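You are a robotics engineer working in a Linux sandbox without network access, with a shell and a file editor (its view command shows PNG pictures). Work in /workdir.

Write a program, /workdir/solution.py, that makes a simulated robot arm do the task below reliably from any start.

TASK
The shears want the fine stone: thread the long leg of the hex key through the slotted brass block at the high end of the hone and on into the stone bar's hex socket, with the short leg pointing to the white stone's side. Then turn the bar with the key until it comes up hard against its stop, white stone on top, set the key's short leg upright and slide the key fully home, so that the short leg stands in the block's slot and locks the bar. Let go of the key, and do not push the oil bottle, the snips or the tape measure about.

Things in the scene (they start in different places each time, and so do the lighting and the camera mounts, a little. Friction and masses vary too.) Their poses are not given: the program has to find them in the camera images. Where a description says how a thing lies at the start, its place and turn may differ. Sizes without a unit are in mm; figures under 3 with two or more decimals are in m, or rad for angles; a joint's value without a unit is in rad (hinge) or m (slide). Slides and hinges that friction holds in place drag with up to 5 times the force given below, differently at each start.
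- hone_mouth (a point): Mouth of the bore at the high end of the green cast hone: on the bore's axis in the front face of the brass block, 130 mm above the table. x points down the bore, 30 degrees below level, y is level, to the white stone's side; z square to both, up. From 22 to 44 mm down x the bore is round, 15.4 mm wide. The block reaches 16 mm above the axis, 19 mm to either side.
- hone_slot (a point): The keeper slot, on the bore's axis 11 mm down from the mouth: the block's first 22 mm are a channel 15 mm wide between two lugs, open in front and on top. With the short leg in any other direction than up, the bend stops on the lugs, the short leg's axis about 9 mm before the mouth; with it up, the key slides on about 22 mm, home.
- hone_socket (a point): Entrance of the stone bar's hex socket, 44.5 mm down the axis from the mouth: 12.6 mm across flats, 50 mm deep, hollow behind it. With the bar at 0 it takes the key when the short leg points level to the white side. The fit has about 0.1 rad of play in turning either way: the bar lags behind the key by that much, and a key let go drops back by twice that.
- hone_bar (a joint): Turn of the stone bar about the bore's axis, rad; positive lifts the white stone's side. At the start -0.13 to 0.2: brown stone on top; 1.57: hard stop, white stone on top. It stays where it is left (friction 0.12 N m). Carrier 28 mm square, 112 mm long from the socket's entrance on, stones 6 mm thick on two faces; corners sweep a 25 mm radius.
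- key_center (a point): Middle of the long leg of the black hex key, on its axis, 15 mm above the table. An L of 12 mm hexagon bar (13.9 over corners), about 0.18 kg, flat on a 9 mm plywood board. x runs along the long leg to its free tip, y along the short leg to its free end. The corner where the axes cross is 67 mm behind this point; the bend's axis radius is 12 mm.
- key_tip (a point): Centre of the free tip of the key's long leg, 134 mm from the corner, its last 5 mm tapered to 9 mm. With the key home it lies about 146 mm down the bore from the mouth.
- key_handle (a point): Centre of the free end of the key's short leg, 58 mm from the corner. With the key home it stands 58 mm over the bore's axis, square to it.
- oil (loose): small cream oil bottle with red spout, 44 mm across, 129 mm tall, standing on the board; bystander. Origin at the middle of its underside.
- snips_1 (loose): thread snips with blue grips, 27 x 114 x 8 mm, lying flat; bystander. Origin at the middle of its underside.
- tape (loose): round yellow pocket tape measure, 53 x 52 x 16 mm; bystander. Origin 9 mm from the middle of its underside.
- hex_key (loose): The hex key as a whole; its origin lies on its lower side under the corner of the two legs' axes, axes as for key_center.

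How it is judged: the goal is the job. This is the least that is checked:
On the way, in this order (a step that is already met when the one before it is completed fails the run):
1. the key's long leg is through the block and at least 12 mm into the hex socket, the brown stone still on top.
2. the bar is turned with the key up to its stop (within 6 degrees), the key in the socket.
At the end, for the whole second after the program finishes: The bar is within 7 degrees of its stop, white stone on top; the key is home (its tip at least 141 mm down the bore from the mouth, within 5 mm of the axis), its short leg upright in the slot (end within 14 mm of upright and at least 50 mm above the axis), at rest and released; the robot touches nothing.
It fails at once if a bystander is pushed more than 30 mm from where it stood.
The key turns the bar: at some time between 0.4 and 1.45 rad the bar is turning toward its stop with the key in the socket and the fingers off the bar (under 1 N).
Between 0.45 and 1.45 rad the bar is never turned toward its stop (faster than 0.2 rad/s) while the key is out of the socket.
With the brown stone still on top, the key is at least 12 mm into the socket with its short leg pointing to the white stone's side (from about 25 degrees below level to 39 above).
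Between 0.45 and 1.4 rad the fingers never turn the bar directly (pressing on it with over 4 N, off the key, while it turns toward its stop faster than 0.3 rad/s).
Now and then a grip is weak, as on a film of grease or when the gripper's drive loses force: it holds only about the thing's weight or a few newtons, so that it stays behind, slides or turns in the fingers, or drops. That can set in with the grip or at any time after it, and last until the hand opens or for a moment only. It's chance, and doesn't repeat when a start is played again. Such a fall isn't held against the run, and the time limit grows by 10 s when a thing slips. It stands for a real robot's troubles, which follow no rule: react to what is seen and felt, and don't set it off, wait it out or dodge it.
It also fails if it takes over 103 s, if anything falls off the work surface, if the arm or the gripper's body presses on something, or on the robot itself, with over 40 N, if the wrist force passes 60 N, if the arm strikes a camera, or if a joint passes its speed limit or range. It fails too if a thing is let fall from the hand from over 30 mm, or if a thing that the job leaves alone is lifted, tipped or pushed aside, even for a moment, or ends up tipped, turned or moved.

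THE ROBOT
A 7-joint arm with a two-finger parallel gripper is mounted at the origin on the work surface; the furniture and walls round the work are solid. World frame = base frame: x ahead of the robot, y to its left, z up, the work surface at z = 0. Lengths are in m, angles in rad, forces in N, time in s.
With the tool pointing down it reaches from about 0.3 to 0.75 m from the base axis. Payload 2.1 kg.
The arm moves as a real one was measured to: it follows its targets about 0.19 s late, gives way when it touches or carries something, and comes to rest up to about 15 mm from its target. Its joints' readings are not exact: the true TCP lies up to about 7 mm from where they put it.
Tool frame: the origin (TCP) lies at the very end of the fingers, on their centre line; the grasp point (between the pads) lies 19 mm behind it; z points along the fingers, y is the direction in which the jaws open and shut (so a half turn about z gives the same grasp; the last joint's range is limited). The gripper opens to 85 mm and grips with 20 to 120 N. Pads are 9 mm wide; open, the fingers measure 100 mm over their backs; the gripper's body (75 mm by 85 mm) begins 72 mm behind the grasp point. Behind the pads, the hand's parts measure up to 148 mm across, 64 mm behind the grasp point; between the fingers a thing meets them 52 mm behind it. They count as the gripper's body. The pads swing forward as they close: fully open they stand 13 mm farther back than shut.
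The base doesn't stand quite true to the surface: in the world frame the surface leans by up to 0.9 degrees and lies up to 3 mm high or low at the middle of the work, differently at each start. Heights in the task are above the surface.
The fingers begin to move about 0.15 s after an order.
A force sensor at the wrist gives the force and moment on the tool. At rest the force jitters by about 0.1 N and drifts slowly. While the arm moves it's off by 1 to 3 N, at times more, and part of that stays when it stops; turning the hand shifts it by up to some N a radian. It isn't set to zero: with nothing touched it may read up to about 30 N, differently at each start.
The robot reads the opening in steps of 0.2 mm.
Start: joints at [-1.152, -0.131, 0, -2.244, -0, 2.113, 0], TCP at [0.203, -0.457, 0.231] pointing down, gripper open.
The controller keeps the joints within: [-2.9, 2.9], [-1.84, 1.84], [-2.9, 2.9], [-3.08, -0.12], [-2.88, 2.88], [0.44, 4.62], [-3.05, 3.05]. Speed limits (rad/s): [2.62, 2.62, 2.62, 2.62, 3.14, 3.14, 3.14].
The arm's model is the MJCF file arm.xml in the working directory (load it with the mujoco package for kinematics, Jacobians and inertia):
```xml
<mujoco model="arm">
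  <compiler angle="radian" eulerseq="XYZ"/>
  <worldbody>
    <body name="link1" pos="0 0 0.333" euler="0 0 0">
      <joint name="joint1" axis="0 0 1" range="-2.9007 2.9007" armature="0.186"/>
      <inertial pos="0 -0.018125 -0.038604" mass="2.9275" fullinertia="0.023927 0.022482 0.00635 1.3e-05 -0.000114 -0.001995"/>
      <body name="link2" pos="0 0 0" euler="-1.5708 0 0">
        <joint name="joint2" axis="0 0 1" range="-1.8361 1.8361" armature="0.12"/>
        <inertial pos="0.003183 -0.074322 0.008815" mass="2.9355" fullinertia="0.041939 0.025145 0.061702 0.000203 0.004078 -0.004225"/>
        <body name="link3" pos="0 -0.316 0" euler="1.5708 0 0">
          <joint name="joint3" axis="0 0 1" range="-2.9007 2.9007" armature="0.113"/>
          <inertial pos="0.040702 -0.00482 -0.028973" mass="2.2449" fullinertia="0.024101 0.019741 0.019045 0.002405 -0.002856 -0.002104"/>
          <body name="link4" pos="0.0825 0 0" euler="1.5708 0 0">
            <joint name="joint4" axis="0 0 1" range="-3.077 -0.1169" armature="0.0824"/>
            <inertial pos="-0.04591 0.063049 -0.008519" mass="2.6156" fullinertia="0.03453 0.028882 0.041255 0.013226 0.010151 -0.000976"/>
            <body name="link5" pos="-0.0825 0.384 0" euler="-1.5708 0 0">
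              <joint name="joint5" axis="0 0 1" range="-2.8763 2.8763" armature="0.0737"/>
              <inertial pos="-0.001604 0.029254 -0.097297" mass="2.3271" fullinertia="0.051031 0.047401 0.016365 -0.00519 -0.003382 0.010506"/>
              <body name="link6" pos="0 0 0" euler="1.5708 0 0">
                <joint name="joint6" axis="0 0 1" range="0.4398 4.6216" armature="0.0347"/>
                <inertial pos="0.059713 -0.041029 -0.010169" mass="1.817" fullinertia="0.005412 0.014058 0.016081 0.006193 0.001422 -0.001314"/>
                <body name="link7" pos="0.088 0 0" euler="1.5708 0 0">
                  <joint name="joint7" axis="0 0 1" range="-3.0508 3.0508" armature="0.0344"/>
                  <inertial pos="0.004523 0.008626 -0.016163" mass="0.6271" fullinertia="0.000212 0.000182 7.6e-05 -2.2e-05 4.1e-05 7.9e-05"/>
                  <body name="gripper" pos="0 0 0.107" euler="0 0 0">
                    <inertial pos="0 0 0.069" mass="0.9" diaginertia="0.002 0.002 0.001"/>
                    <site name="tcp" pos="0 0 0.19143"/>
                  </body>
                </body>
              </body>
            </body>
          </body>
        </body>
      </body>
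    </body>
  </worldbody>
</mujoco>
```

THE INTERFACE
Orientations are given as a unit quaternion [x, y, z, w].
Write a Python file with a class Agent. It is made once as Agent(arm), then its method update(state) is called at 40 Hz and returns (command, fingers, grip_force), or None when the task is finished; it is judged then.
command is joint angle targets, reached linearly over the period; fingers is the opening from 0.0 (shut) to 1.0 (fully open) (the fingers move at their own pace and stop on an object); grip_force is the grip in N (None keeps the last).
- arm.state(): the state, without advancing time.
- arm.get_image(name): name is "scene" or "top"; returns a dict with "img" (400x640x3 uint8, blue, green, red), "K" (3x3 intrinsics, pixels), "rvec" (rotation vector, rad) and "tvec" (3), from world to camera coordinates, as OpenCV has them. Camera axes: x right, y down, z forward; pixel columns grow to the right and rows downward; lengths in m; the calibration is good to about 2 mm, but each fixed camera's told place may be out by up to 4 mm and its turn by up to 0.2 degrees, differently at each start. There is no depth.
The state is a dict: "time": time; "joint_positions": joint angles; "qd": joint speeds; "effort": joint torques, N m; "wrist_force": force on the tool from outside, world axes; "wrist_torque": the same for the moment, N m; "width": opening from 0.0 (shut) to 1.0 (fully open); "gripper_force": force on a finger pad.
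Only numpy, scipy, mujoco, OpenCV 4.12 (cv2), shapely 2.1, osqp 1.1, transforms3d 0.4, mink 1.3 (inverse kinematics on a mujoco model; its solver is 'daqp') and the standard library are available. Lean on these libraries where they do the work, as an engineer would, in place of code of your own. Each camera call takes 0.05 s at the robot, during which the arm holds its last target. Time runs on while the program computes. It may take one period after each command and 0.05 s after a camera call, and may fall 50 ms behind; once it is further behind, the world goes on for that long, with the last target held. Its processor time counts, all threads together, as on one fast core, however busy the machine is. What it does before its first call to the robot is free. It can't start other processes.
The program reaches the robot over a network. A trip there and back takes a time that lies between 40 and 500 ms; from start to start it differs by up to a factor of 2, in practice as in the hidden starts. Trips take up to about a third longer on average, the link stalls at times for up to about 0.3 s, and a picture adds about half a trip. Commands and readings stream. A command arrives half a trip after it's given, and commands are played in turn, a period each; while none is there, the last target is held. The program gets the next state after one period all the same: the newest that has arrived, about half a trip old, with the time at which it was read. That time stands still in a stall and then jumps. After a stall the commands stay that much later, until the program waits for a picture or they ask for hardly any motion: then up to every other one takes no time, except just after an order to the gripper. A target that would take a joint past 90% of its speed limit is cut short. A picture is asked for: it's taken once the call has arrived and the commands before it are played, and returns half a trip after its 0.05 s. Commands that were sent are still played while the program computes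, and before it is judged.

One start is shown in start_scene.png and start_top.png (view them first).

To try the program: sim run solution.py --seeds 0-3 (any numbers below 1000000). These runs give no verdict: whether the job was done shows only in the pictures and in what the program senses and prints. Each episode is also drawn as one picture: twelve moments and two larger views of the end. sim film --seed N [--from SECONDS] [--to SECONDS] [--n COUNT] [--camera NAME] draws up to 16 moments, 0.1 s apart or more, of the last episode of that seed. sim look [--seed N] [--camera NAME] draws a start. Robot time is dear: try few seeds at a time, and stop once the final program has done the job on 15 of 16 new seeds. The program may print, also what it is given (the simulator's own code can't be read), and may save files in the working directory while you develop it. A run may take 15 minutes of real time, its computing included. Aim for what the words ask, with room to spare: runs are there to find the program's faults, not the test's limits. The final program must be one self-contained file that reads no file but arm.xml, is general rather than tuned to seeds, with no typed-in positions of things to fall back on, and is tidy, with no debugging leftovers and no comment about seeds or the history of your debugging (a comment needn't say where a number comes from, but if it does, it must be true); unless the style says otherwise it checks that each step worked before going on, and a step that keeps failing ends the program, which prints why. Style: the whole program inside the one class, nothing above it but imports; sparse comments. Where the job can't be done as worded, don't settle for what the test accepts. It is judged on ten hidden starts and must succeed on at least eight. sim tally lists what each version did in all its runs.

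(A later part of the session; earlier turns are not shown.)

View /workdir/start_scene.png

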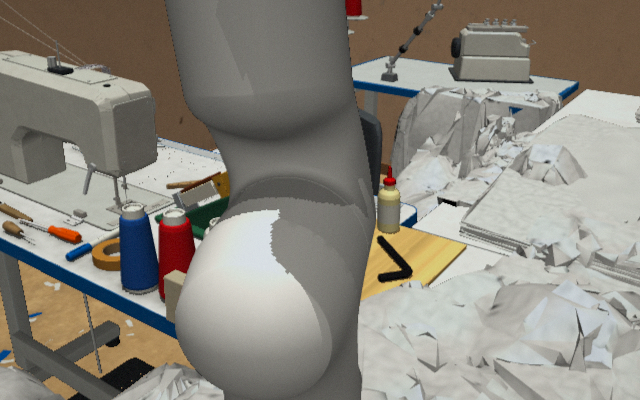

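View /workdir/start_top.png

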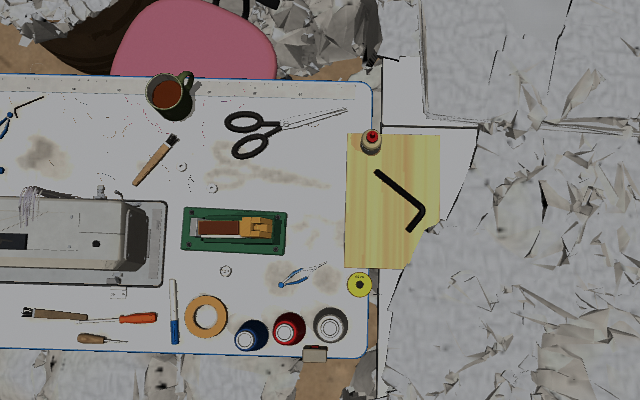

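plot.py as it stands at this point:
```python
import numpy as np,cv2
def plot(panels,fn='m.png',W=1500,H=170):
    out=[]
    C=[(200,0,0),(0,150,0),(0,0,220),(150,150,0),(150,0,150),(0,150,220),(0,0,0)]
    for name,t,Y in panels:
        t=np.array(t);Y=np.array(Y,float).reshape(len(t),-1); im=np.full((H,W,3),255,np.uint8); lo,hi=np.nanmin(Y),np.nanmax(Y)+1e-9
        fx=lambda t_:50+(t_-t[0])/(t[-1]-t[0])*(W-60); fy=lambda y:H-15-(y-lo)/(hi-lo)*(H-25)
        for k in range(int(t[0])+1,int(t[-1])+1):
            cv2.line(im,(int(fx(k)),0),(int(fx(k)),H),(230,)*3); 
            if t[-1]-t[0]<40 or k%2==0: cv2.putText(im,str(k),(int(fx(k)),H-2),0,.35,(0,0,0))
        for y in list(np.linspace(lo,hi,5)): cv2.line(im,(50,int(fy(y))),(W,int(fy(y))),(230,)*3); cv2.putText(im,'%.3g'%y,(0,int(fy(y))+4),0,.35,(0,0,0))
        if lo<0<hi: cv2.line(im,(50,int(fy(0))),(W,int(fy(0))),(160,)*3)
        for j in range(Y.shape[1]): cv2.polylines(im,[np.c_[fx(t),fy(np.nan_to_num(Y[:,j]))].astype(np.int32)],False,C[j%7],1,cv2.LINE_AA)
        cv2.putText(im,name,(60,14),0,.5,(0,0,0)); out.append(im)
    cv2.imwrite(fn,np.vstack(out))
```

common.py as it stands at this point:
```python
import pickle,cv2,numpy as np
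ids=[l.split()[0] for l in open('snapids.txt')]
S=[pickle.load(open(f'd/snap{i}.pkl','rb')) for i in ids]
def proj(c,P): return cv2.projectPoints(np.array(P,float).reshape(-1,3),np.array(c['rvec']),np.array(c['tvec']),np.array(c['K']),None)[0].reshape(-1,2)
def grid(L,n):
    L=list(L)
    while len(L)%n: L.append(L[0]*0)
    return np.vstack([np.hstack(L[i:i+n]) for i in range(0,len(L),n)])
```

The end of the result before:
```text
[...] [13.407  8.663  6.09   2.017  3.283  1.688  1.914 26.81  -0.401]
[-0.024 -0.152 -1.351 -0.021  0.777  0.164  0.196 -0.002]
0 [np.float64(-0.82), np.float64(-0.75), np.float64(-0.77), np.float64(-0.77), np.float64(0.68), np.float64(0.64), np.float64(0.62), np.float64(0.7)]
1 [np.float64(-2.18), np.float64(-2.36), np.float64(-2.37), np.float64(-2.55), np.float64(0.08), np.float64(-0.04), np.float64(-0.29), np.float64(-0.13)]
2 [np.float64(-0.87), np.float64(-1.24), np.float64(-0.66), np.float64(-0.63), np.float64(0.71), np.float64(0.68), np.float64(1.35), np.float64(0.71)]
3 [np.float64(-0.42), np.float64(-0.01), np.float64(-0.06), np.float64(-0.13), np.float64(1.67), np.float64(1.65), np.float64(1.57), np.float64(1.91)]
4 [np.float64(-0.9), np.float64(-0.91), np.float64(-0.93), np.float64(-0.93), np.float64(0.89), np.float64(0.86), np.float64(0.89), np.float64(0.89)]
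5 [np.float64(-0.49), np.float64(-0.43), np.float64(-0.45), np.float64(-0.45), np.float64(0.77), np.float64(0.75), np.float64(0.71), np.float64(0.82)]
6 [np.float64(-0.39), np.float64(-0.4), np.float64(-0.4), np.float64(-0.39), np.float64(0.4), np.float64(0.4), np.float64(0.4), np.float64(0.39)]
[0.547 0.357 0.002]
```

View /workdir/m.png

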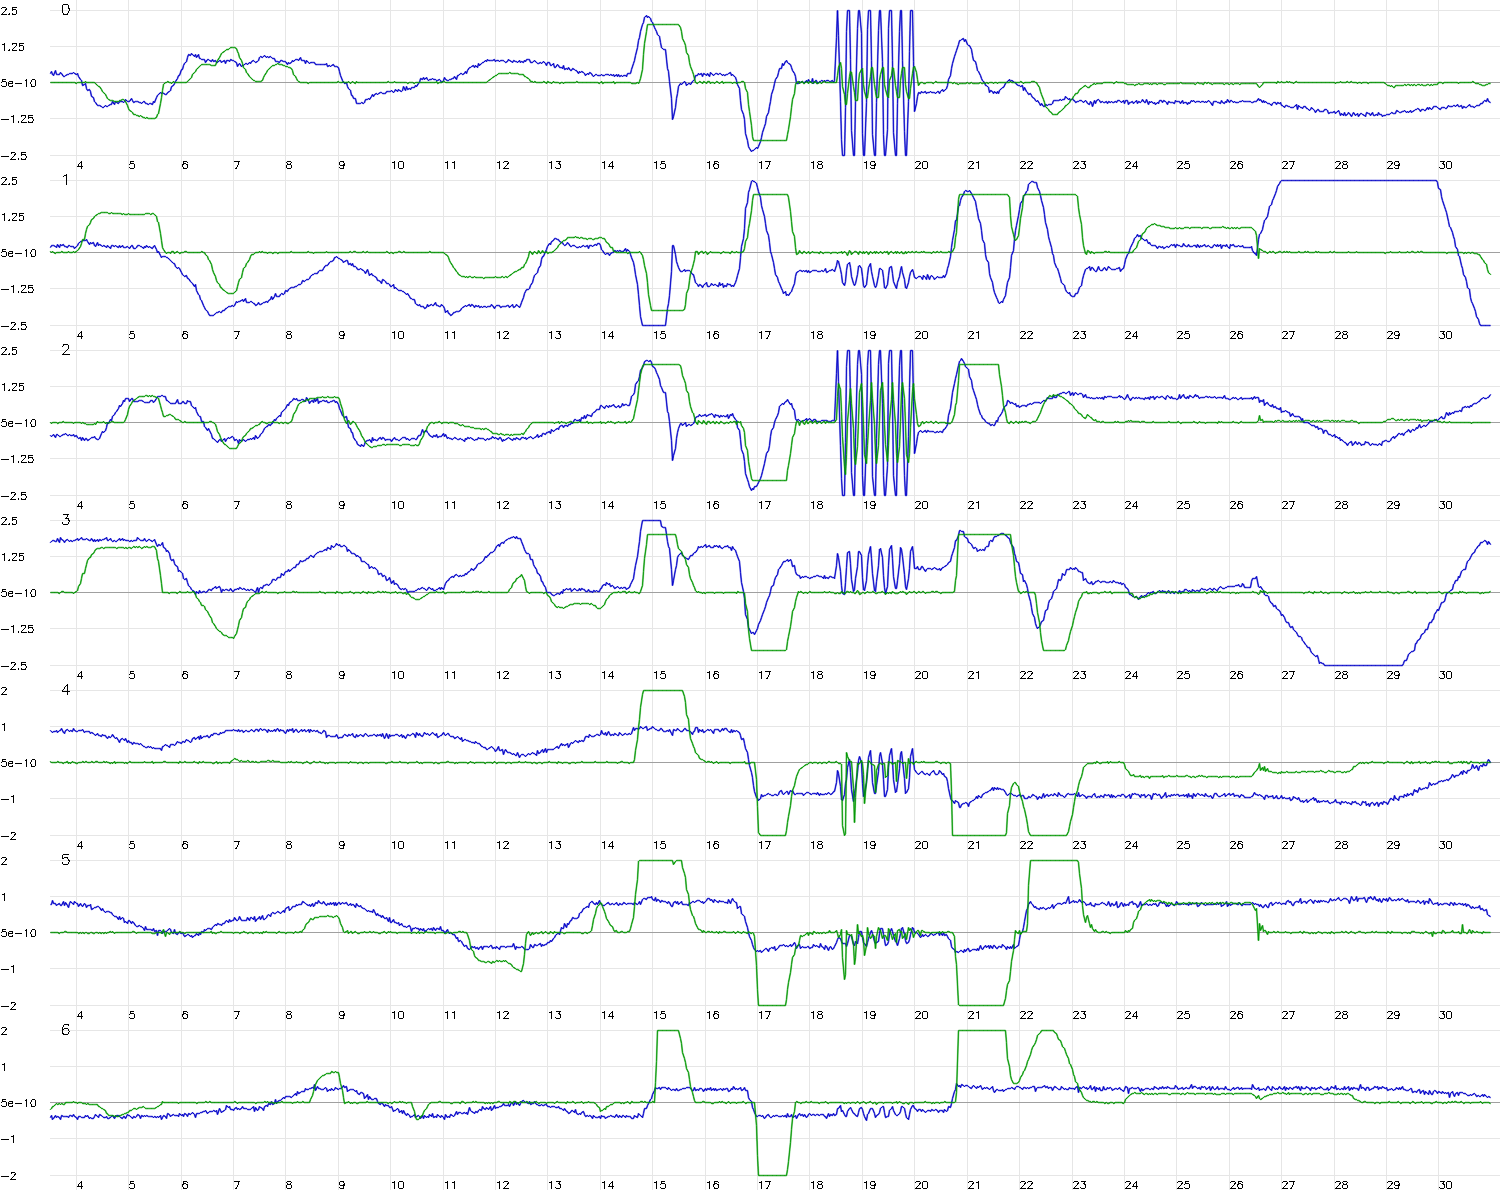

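```bash
cd /workdir; cat > lsim.py <<'E'
import pickle,glob,mujoco,numpy as np
from plot import plot
np.set_printoptions(precision=3,suppress=True,linewidth=150)
Kq=np.array([40,30,50,25,35,25,10.]);Dq=np.array([4,6,5,5,3,2,1.]);Kx=np.array([400]*3+[15.]*3);Dx=np.array([37]*3+[2.]*3)
FR=np.array([.72,1.05,.68,.85,.9,.6,.39])
class Arm:
    def __init__(s,q,fr=FR,pay=2.,tf=.02,visc=0.,com=.1):
        s.m=m=mujoco.MjModel.from_xml_path('arm.xml');m.opt.timestep=.025/8;m.dof_frictionloss[:]=fr;m.dof_damping[:]=visc;m.opt.gravity[:]=0;m.dof_solimp[:,:2]=.999;m.dof_solref[:,0]=.007
        s.d=mujoco.MjData(m);s.d.qpos[:]=q;s.c=q.copy();s.f=q.copy();s.pay=pay;s.tf=tf;mujoco.mj_forward(m,s.d);s.J=np.zeros((6,7));s.com=com
    def step(s,c):
        d=s.d;J=s.J
        for i in range(8):
            u=s.c+(c-s.c)*(i+1)/8; s.f+=(u-s.f)*min(1,.003125/s.tf)
            mujoco.mj_jacSite(s.m,d,J[:3],J[3:],0);e=s.f-d.qpos
            F=np.array([0,0,-s.pay]);W=np.r_[F,np.cross(-s.com*d.site_xmat[0][2::3],F)]
            d.qfrc_applied[:]=Kq*e-Dq*d.qvel+J.T@(Kx*(J@e)-Dx*(J@d.qvel)+W)+d.qfrc_bias
            mujoco.mj_step(s.m,d)
        s.c=c.copy();return d.qpos.copy()
if __name__=='__main__':
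  from scipy.optimize import least_squares
  for f in sorted(glob.glob('d/ident*')):
    L,im=pickle.load(open(f,'rb'));L=L[:1030]
    qc=np.array([l[0] for l in L]);q=np.array([l[1]['joint_positions'] for l in L]);t=np.arange(len(L))*1.
    def res(x):
        a=Arm(q[0],x[:7],x[7],x[8],x[9],x[11]);Q=np.array([a.step(c) for c in qc])
        return (np.array([np.interp(t-x[10],t,Q[:,j]) for j in range(7)]).T-q)[150:].ravel()
    r=least_squares(res,np.r_[FR,2,.03,.1,6,.1],diff_step=.02,max_nfev=8,loss='soft_l1',f_scale=.001,x_scale=np.r_[FR,2,.03,.3,6,.1]);print(r.x,np.median(abs(r.fun)))
    plot([('r',t[150:]/40,np.clip(r.fun.reshape(-1,7),-.01,.01))],H=400)
E
time python lsim.py
```

```text
[ 0.752  0.97   0.639  0.822  0.946  0.625  0.362  1.618  0.076  0.195  5.25  -0.118] 0.0021101886941385928
[0.769 1.032 0.631 0.8   0.975 0.671 0.375 1.402 0.05  0.147 7.131 0.073] 0.002118222584251761

real	0m59.050s
user	1m1.575s
sys	0m0.088s
```

```bash
cd /workdir; cat > an3.py <<'E'
from lsim import *
from scipy.signal import lfilter
m=mujoco.MjModel.from_xml_path('arm.xml');d=mujoco.MjData(m)
def fk(q):
    d.qpos[:]=q;mujoco.mj_forward(m,d);J=np.zeros((6,7));mujoco.mj_jacSite(m,d,J[:3],J[3:],0);return J,d.qfrc_bias.copy()
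for k,f in enumerate(sorted(glob.glob('d/ident*'))):
    L,im=pickle.load(open(f,'rb'))
    qc=np.array([l[0] for l in L]);g=lambda n:np.array([l[1][n] for l in L]);q=g('joint_positions');t=np.arange(len(L))/40;qd=g('qd');ts=g('time')
    JG=[fk(x) for x in q];J=np.array([a for a,b in JG]);G=np.array([b for a,b in JG]);tau=g('effort')-G
    K=np.diag(Kq)+np.einsum('nij,i,nik->njk',J,Kx,J);Dm=np.diag(Dq)+np.einsum('nij,i,nik->njk',J,Dx,J)
    for a,b in((4.3,14),(14.8,18),(18.4,20.3),(20.3,23)):
      ok=(t>a)&(t<b);best=[];tt=ts-np.percentile((ts-t)[ok],80)
      for tf in(1e-3,.01,.02,.03,.05,.08):
        tu=np.arange(0,t[-1],.001);cu=np.array([np.interp(tu,t,qc[:,j]) for j in range(7)]).T;cu=lfilter([.001/tf],[1,.001/tf-1],cu-cu[0],axis=0)+cu[0]
        for D in np.arange(.05,.35,.005):
            e=np.array([np.interp(tt[ok]-D,tu,cu[:,j]) for j in range(7)]).T-q[ok]
            r=np.einsum('njk,nk->nj',K[ok],e)-np.einsum('njk,nk->nj',Dm[ok],qd[ok])-tau[ok];best.append((r.std(0).mean(),tf,D,r.mean(0),r.std(0)))
      best.sort(key=lambda a:a[0]);print(a,*best[0])
E
python an3.py
```

```text
4.3 0.22452395175410514 0.001 0.2049999999999999 [ 0.571 -0.668  0.578  0.455  0.309  0.133  0.012] [0.171 0.31  0.167 0.416 0.102 0.369 0.037]
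14.8 0.3785006096935151 0.08 0.12499999999999996 [ 0.208 -0.741  0.223  0.557  0.246  0.309  0.01 ] [0.342 0.518 0.357 0.683 0.379 0.317 0.054]
18.4 0.2466001324720187 0.02 0.17499999999999993 [ 0.073 -0.306  0.075 -0.15   0.039 -0.043  0.005] [0.286 0.298 0.283 0.298 0.394 0.133 0.034]
20.3 0.25589378046894184 0.03 0.15499999999999997 [-0.432 -0.48  -0.312  0.536 -0.261  0.554  0.058] [0.337 0.125 0.241 0.436 0.239 0.325 0.089]
4.3 0.23249601458324848 0.03 0.2099999999999999 [ 0.637 -0.189  0.623  0.586  0.307  0.166  0.009] [0.173 0.331 0.199 0.419 0.109 0.36  0.037]
14.8 1.0464004020786104 0.08 0.2049999999999999 [-1.003  1.223 -1.019 -0.832 -0.334 -0.011  0.014] [1.295 1.618 1.318 1.786 0.706 0.539 0.063]
18.4 0.24120784036064905 0.02 0.33999999999999986 [ 0.182  0.208  0.183 -0.052  0.039 -0.053  0.015] [0.23  0.312 0.244 0.32  0.413 0.135 0.036]
20.3 0.26226580776112673 0.001 0.1999999999999999 [-0.362 -0.063 -0.265  0.683 -0.259  0.601  0.062] [0.342 0.135 0.24  0.441 0.257 0.326 0.095]
```

```bash
cd /workdir; sed -i 's/mujoco.mj_jacSite(m,d,J\[:3\],J\[3:\],0)/mujoco.mj_jacBody(m,d,J[:3],J[3:],8)/' an3.py; sed -i 's/mujoco.mj_jacSite(s.m,d,J\[:3\],J\[3:\],0)/mujoco.mj_jacBody(s.m,d,J[:3],J[3:],8)/; s/np.cross(-s.com/np.cross(s.com/; s/^\(.*\)mujoco.mj_step/\1mujoco.mj_step/' lsim.py; python an3.py; python lsim.py
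```

```text
4.3 0.0415452904511335 0.03 0.16499999999999992 [ 0.164 -0.4    0.161 -0.029  0.006  0.031  0.012] [0.044 0.05  0.046 0.042 0.034 0.038 0.037]
14.8 0.17073338916574904 0.08 0.10999999999999997 [ 0.178 -0.414  0.2   -0.016  0.012  0.042  0.01 ] [0.23  0.285 0.242 0.257 0.069 0.062 0.051]
18.4 0.1109211830988012 0.001 0.18999999999999995 [ 0.155 -0.4    0.155 -0.038  0.002  0.031  0.005] [0.253 0.056 0.261 0.071 0.056 0.044 0.036]
20.3 0.12222071492052007 0.05 0.14499999999999996 [ 0.187 -0.274  0.241  0.179 -0.123  0.061  0.04 ] [0.11  0.182 0.058 0.179 0.134 0.123 0.07 ]
4.3 0.061663742836742544 0.05 0.16999999999999993 [0.236 0.081 0.211 0.097 0.011 0.058 0.009] [0.081 0.056 0.127 0.058 0.036 0.037 0.036]
14.8 0.690655104104047 0.05 0.2149999999999999 [-0.826  1.296 -0.85  -0.975 -0.184 -0.182  0.014] [1.029 1.167 1.072 1.053 0.204 0.25  0.059]
18.4 0.12312199100703713 0.01 0.34499999999999986 [0.272 0.087 0.27  0.104 0.007 0.043 0.015] [0.278 0.065 0.29  0.079 0.062 0.049 0.039]
20.3 0.12871982968175125 0.05 0.16499999999999992 [ 0.238  0.042  0.261  0.357 -0.081  0.113  0.036] [0.133 0.251 0.058 0.183 0.098 0.112 0.067]
[0.724 1.116 0.642 0.879 0.879 0.636 0.373 1.818 0.01  0.438 7.754 0.003] 0.0010046971320709641
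[0.724 1.138 0.649 0.866 0.846 0.644 0.377 1.729 0.028 0.185 8.07  0.068] 0.0009853720260373303
WARNING: Nan, Inf or huge value in QACC at DOF 0. The simulation is unstable. Time = 0.2625.

/workdir/lsim.py:16: RuntimeWarning: overflow encountered in add
  d.qfrc_applied[:]=Kq*e-Dq*d.qvel+J.T@(Kx*(J@e)-Dx*(J@d.qvel)+W)+d.qfrc_bias
/workdir/lsim.py:16: RuntimeWarning: overflow encountered in multiply
  d.qfrc_applied[:]=Kq*e-Dq*d.qvel+J.T@(Kx*(J@e)-Dx*(J@d.qvel)+W)+d.qfrc_bias
/workdir/lsim.py:16: RuntimeWarning: invalid value encountered in matmul
  d.qfrc_applied[:]=Kq*e-Dq*d.qvel+J.T@(Kx*(J@e)-Dx*(J@d.qvel)+W)+d.qfrc_bias
/workdir/lsim.py:16: RuntimeWarning: overflow encountered in matmul
  d.qfrc_applied[:]=Kq*e-Dq*d.qvel+J.T@(Kx*(J@e)-Dx*(J@d.qvel)+W)+d.qfrc_bias
/workdir/lsim.py:16: RuntimeWarning: invalid value encountered in add
  d.qfrc_applied[:]=Kq*e-Dq*d.qvel+J.T@(Kx*(J@e)-Dx*(J@d.qvel)+W)+d.qfrc_bias
/workdir/lsim.py:13: RuntimeWarning: overflow encountered in add
  u=s.c+(c-s.c)*(i+1)/8; s.f+=(u-s.f)*min(1,.003125/s.tf)
```

```bash
cd /workdir; cat > t1.py <<'E'
from lsim import *
m=mujoco.MjModel.from_xml_path('arm.xml');d=mujoco.MjData(m)
F0=np.array([.72,1.12,.65,.87,.87,.64,.375])
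def fk(q):
    d.qpos[:]=q;mujoco.mj_forward(m,d);J=np.zeros((6,7));mujoco.mj_jacBody(m,d,J[:3],J[3:],8);Jt=J*0;mujoco.mj_jacSite(m,d,Jt[:3],Jt[3:],0);M=np.zeros((7,7))
    for i in range(7): mujoco.mj_mulM(m,d,M[i],np.eye(7)[i])
    return J,Jt,d.site_xpos[0].copy(),M
q0=np.array([.6,.3,.04,-1.8,.3,2.1,-1.]);Q=[q0]
def line(v,T,H):
    for i in range(int(T*40)):
        u=(i+.5)/T/40;Q.append(Q[-1]+np.linalg.pinv(fk(Q[-1])[1])@np.array(v)*6*u*(1-u)/T/40)
    for i in range(int(H*40)):Q.append(Q[-1])
line([0,-.2,-.1,.3,0,1.5],2,1.5);line([0,0,-.03,0,0,0],2,1);line([0,.06,-.035,0,0,0],3,1);line([.002,0,0,0,0,0],.3,1.5)
Q=np.array(Q);P=np.array([fk(q)[2] for q in Q]);out=[]
for per,amp,ki in((8,0,0),(8,1,0),(6,1,0),(4,1,0),(8,0,1),(8,1,1),(6,.9,1)):
    a=Arm(q0,F0*np.array([1.05,.95,1.05,.95,1.05,.95,1.05]),2.2,.01,.2,.03);R=[];trim=np.zeros(7);vp=0;ac=0
    for i in range(len(Q)):
        v=(Q[i]-Q[max(i-1,0)])*40;ac=(v-vp)*40;vp=v;J,_,_,M=fk(Q[i]);K=np.diag(Kq)+J.T@(Kx[:,None]*J);D=np.diag(Dq+.2)+J.T@(Dx[:,None]*J)
        sq=1 if i%per<per/2 else -1
        tau=D@v+M@ac+F0*np.clip(v/.004+amp*sq,-1,1)+J[2]*1.8
        if i>12: trim+=ki/40*np.clip(Q[i-12]-R[i-12],-.01,.01)
        R.append(a.step(Q[i]+np.linalg.solve(K,tau)+trim))
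    E=np.array([fk(q)[2] for q in R])-P;out.append((str((per,amp,ki)),np.arange(len(Q))/40,np.clip(E*1e3,-5,5)))
plot(out)
E
python t1.py
```

View /workdir/m.png

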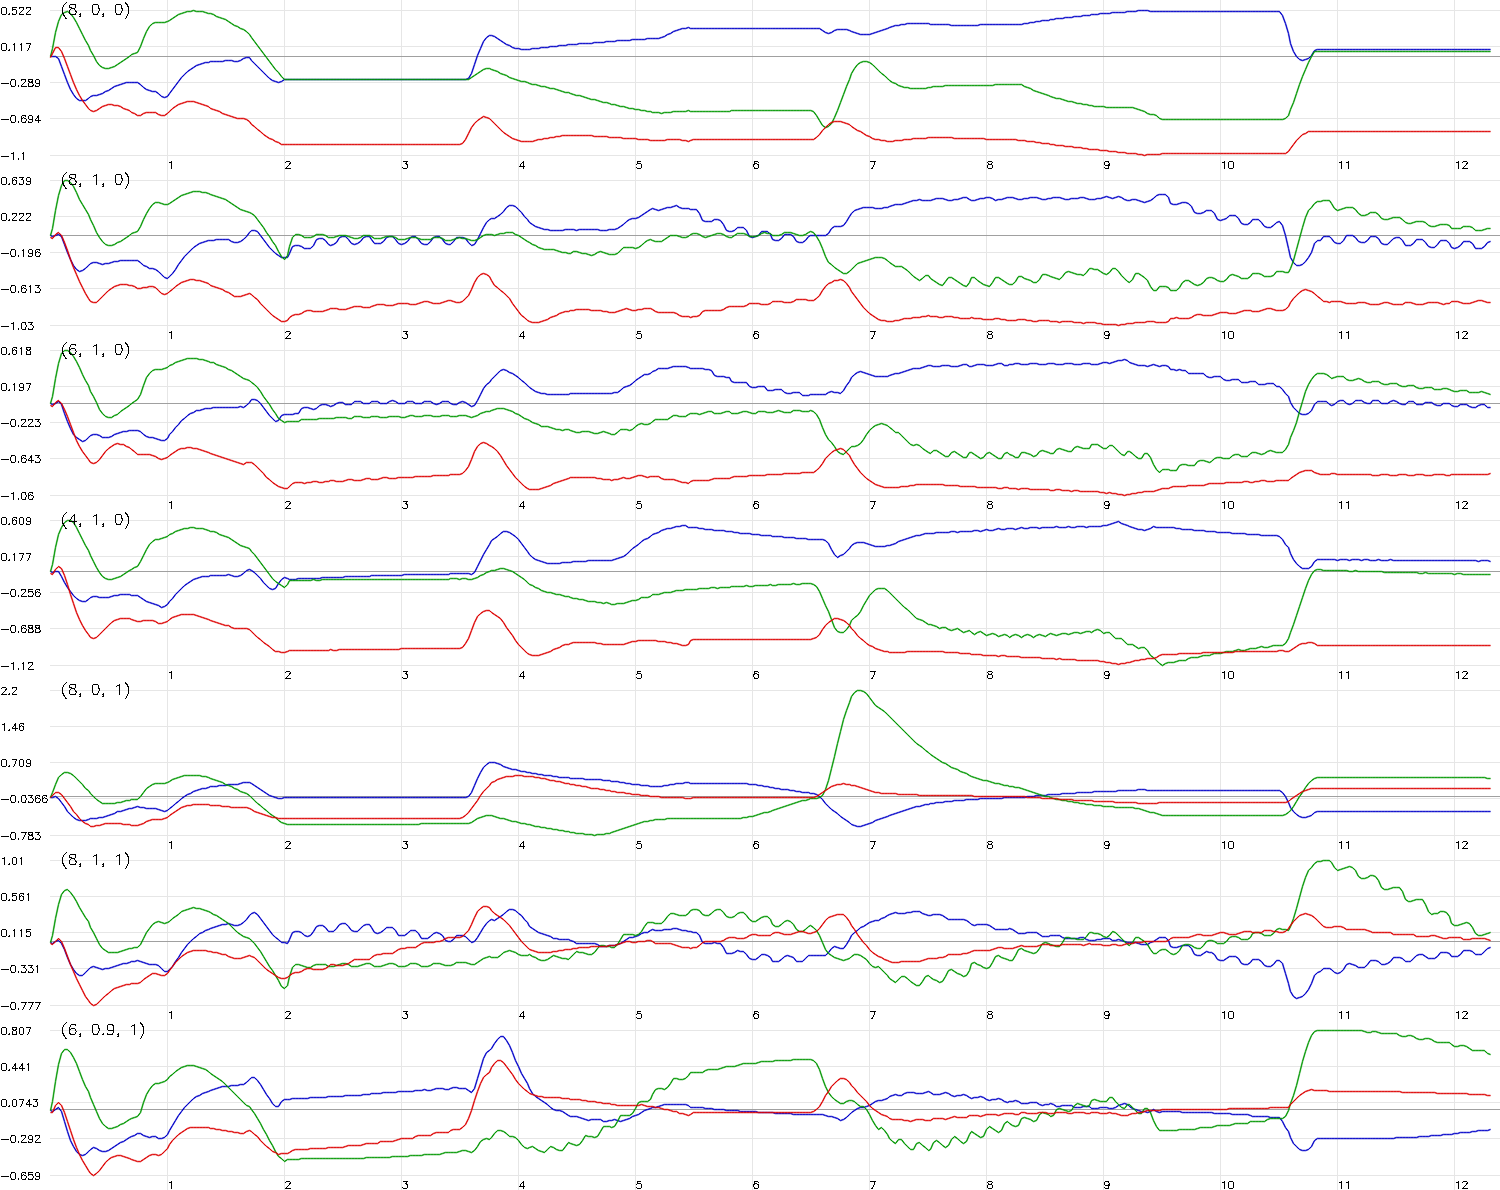

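```bash
cd /workdir; cat > v1.py <<'E'
from common import *
import shapely
from scipy.optimize import least_squares
from scipy.spatial.transform import Rotation as Ro
import itertools
np.set_printoptions(precision=4,suppress=True,linewidth=150)
def back(c,uv,z):
    R=cv2.Rodrigues(np.array(c['rvec']))[0];C=-R.T@c['tvec'];r=np.c_[uv,np.ones(len(uv))]@np.linalg.inv(c['K']).T@R
    return C+r*((z-C[2])/r[:,2:])
def outline(m): 
    cs=cv2.findContours(m,cv2.RETR_EXTERNAL,cv2.CHAIN_APPROX_NONE)[0];return max(cs,key=cv2.contourArea)[:,0]
def sd(hull,pts):
    p=shapely.points(pts);return shapely.distance(hull.exterior,p)*np.where(shapely.contains_xy(hull,*pts.T),-1,1)
out=[]
for s in S:
    c=s[0];im=c['img'];h=cv2.cvtColor(im,cv2.COLOR_BGR2HSV);m=cv2.inRange(h,(52,70,10),(92,255,255))
    m=cv2.morphologyEx(m,cv2.MORPH_CLOSE,np.ones((5,5)));o=outline(m);x,y,w,hh=cv2.boundingRect(o);x-=8;y-=8
    big=cv2.resize(im[y:y+hh+16,x:x+w+16],None,fx=4,fy=4);H=cv2.cvtColor(big,cv2.COLOR_BGR2HSV)
    px=lambda o:(o+.5)/4-.5+[x,y]
    g=outline(cv2.inRange(H,(48,60,10),(95,255,255)));g=px(g[::4])
    bm=cv2.morphologyEx(cv2.inRange(H,(13,125,30),(30,255,255)),cv2.MORPH_OPEN,np.ones((9,9)));b=px(outline(bm)[::2])
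    G=back(c,g,.008)[:,:2];(cx,cy),(a,bb),an=cv2.minAreaRect(G.astype(np.float32));an=np.radians(an)+(np.pi/2 if a<bb else 0)
    B=back(c,b,.125).mean(0)
    if (B[:2]-[cx,cy])@[np.cos(an),np.sin(an)]>0: an+=np.pi
    def rr(p):
        l=(G-p[:2])@Ro.from_euler('z',p[2]).as_matrix()[:2,:2];return (abs(l)-p[3:5]).max(1)
    r=least_squares(rr,[cx,cy,an,.11,.045],loss='cauchy',f_scale=.0007);yaw=r.x[2];R=Ro.from_euler('ZY',[yaw,np.pi/6]).as_matrix()
    def hull(p): return shapely.MultiPoint(proj(c,np.array(list(itertools.product((0,p[2]),(-p[3],p[3]),(p[4],.016))))@R.T+[p[0],p[1],.13])).convex_hull
    r2=least_squares(lambda p:sd(hull([*p[:2],.044,*p[2:]]),b),[B[0],B[1]-.015,.019,-.02],loss='cauchy',f_scale=.3,x_scale=.001)
    print(r.x[3:],np.degrees(yaw)%360,r2.x,(r2.x[:2]-r.x[:2])@Ro.from_euler('z',yaw).as_matrix()[:2,:2],np.median(abs(r2.fun)).round(2))
    P=lambda u:((u-[x,y]+.5)*4-.5).astype(np.int32)
    cv2.polylines(big,[P(g)],1,(255,0,0));cv2.polylines(big,[P(b)],1,(255,255,0));cv2.polylines(big,[P(np.array(hull([*r2.x[:2],.044,*r2.x[2:]]).exterior.coords))],1,(0,0,255))
    out.append(cv2.resize(big,(480,300)))
cv2.imwrite('m.png',grid(out,4))
E
python v1.py
```

View /workdir/m.png

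```text
[0.1099 0.0453] 73.17047521417692 [ 0.4881  0.4398  0.0183 -0.0324] [-0.0744 -0.0007] 0.14
[0.1089 0.0452] 105.38441712939199 [ 0.4808  0.4621  0.0183 -0.0321] [-0.0742 -0.0019] 0.18
[0.1096 0.0454] 87.75684563810702 [ 0.5226  0.4563  0.018  -0.032 ] [-0.0752 -0.0002] 0.12
[0.109  0.0451] 92.97794217766527 [ 0.4091  0.3799  0.0179 -0.0324] [-0.0733  0.0012] 0.14
[0.1091 0.0452] 75.39148852550875 [ 0.4983  0.3902  0.0182 -0.0319] [-0.0731 -0.0015] 0.19
[0.1091 0.0453] 85.0322396699705 [ 0.5506  0.3971  0.0177 -0.032 ] [-0.0751 -0.0006] 0.2
[0.1093 0.0451] 85.7826678116393 [ 0.5349  0.4149  0.0114 -0.0301] [-0.0738  0.0005] 1.18
[0.1097 0.0453] 80.60444457624799 [ 0.4698  0.4303  0.0179 -0.0321] [-0.0753  0.0003] 0.22
[0.1093 0.0454] 99.85342824579479 [ 0.5223  0.4311  0.0178 -0.033 ] [-0.0735 -0.0014] 0.21
[0.1091 0.0453] 80.51878010484666 [ 0.5565  0.412   0.0176 -0.0316] [-0.0728 -0.0013] 0.22
[0.1087 0.0447] 77.84104562322656 [ 0.5157  0.3765  0.0178 -0.0319] [-0.0743 -0.002 ] 0.18
[0.1087 0.045 ] 97.8768474880313 [ 0.4552  0.4613  0.0178 -0.032 ] [-0.0727  0.0001] 0.13
[0.109  0.0454] 93.27537208535644 [ 0.5225  0.389   0.0176 -0.0315] [-0.0733  0.0007] 0.15
[0.1091 0.0451] 105.65636173053437 [ 0.5167  0.4489  0.0161 -0.0316] [-0.0739 -0.0025] 0.34
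[0.1087 0.0452] 102.60261718129752 [ 0.531   0.4046  0.0178 -0.0344] [-0.0722 -0.0002] 0.18
[0.109  0.0449] 74.3056986267934 [ 0.5184  0.3958  0.0162 -0.0307] [-0.0753 -0.0018] 0.28
[0.1092 0.0454] 84.79959961165605 [ 0.508   0.4448  0.0181 -0.0321] [-0.0726 -0.0009] 0.16
[0.1086 0.0444] 89.22409340533824 [ 0.5185  0.3872  0.0165 -0.0317] [-0.0751 -0.0014] 0.26
[0.1095 0.0451] 75.60336182106485 [ 0.488   0.464   0.0181 -0.0316] [-0.0742  0.0005] 0.16
[0.1087 0.0447] 74.9075135407871 [ 0.4663  0.4278  0.0171 -0.0305] [-0.0749 -0.0001] 0.2
[0.1093 0.0452] 81.36317142072714 [ 0.4605  0.4695  0.0183 -0.0319] [-0.0728  0.0006] 0.18
[0.109 0.045] 75.85162418837996 [ 0.4888  0.4753  0.0172 -0.0302] [-0.0733 -0.0019] 0.23
[0.1091 0.0452] 95.20573966837405 [ 0.5545  0.4244  0.0178 -0.0327] [-0.073 -0.001] 0.21
[0.1093 0.0453] 76.53708910325145 [ 0.4693  0.437   0.018  -0.0321] [-0.0732  0.0006] 0.15
```

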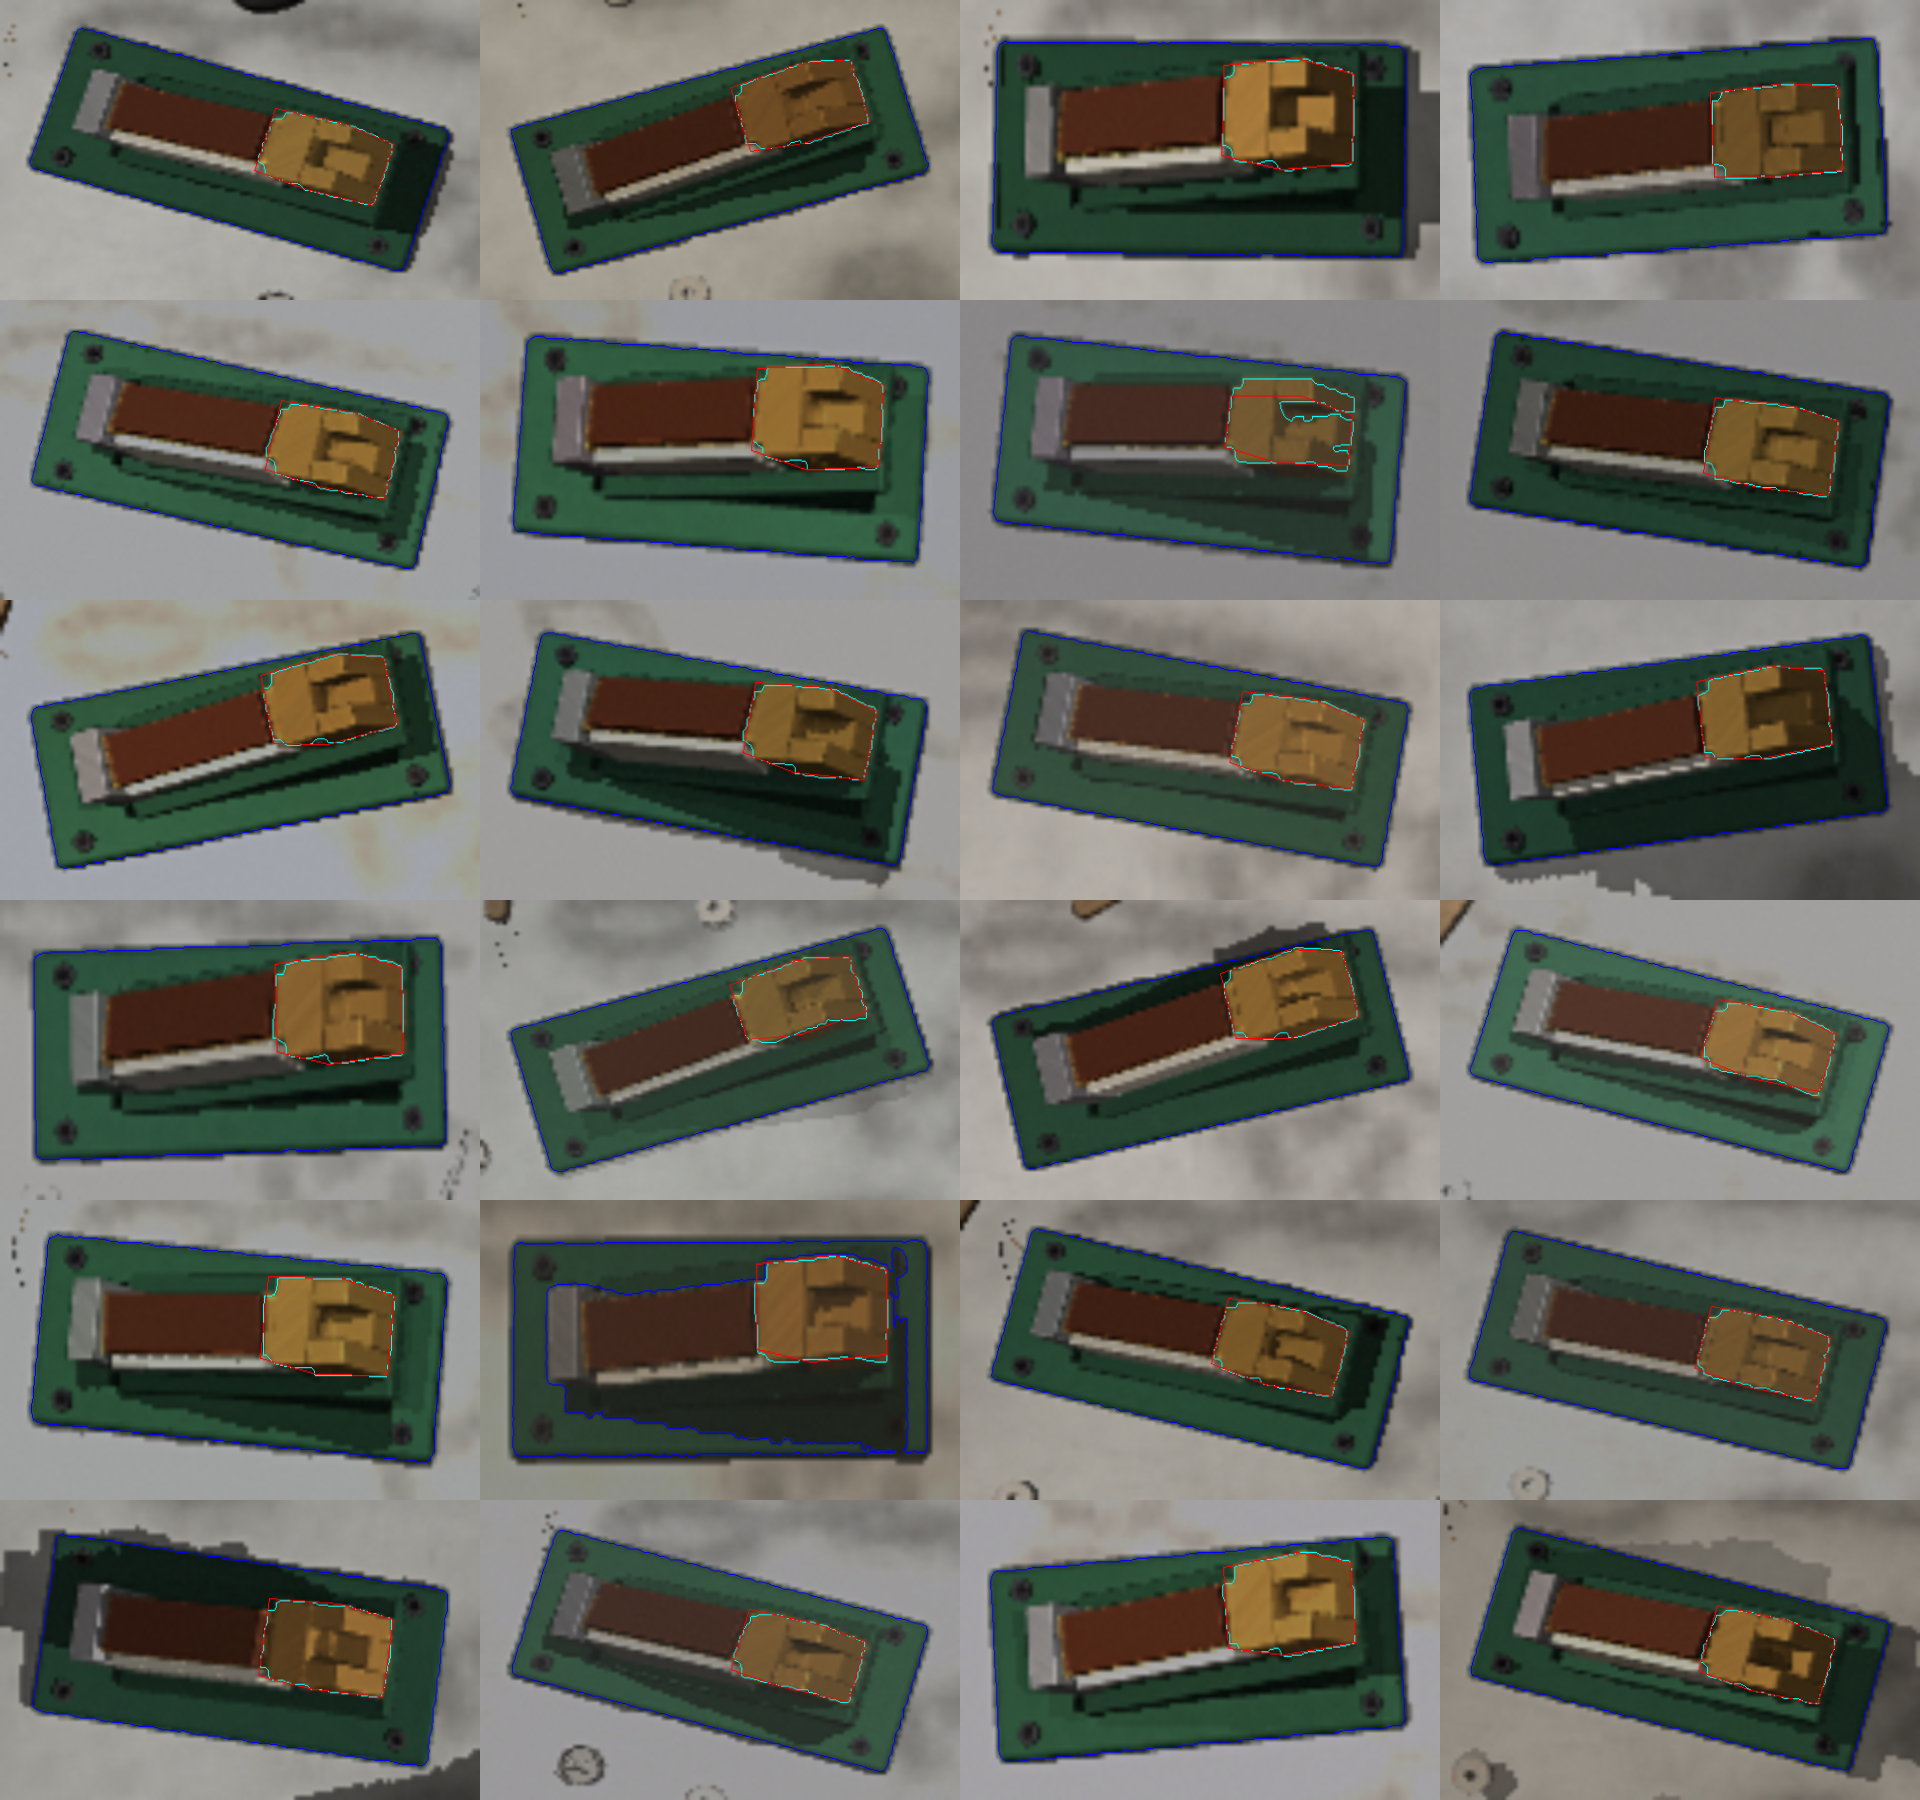

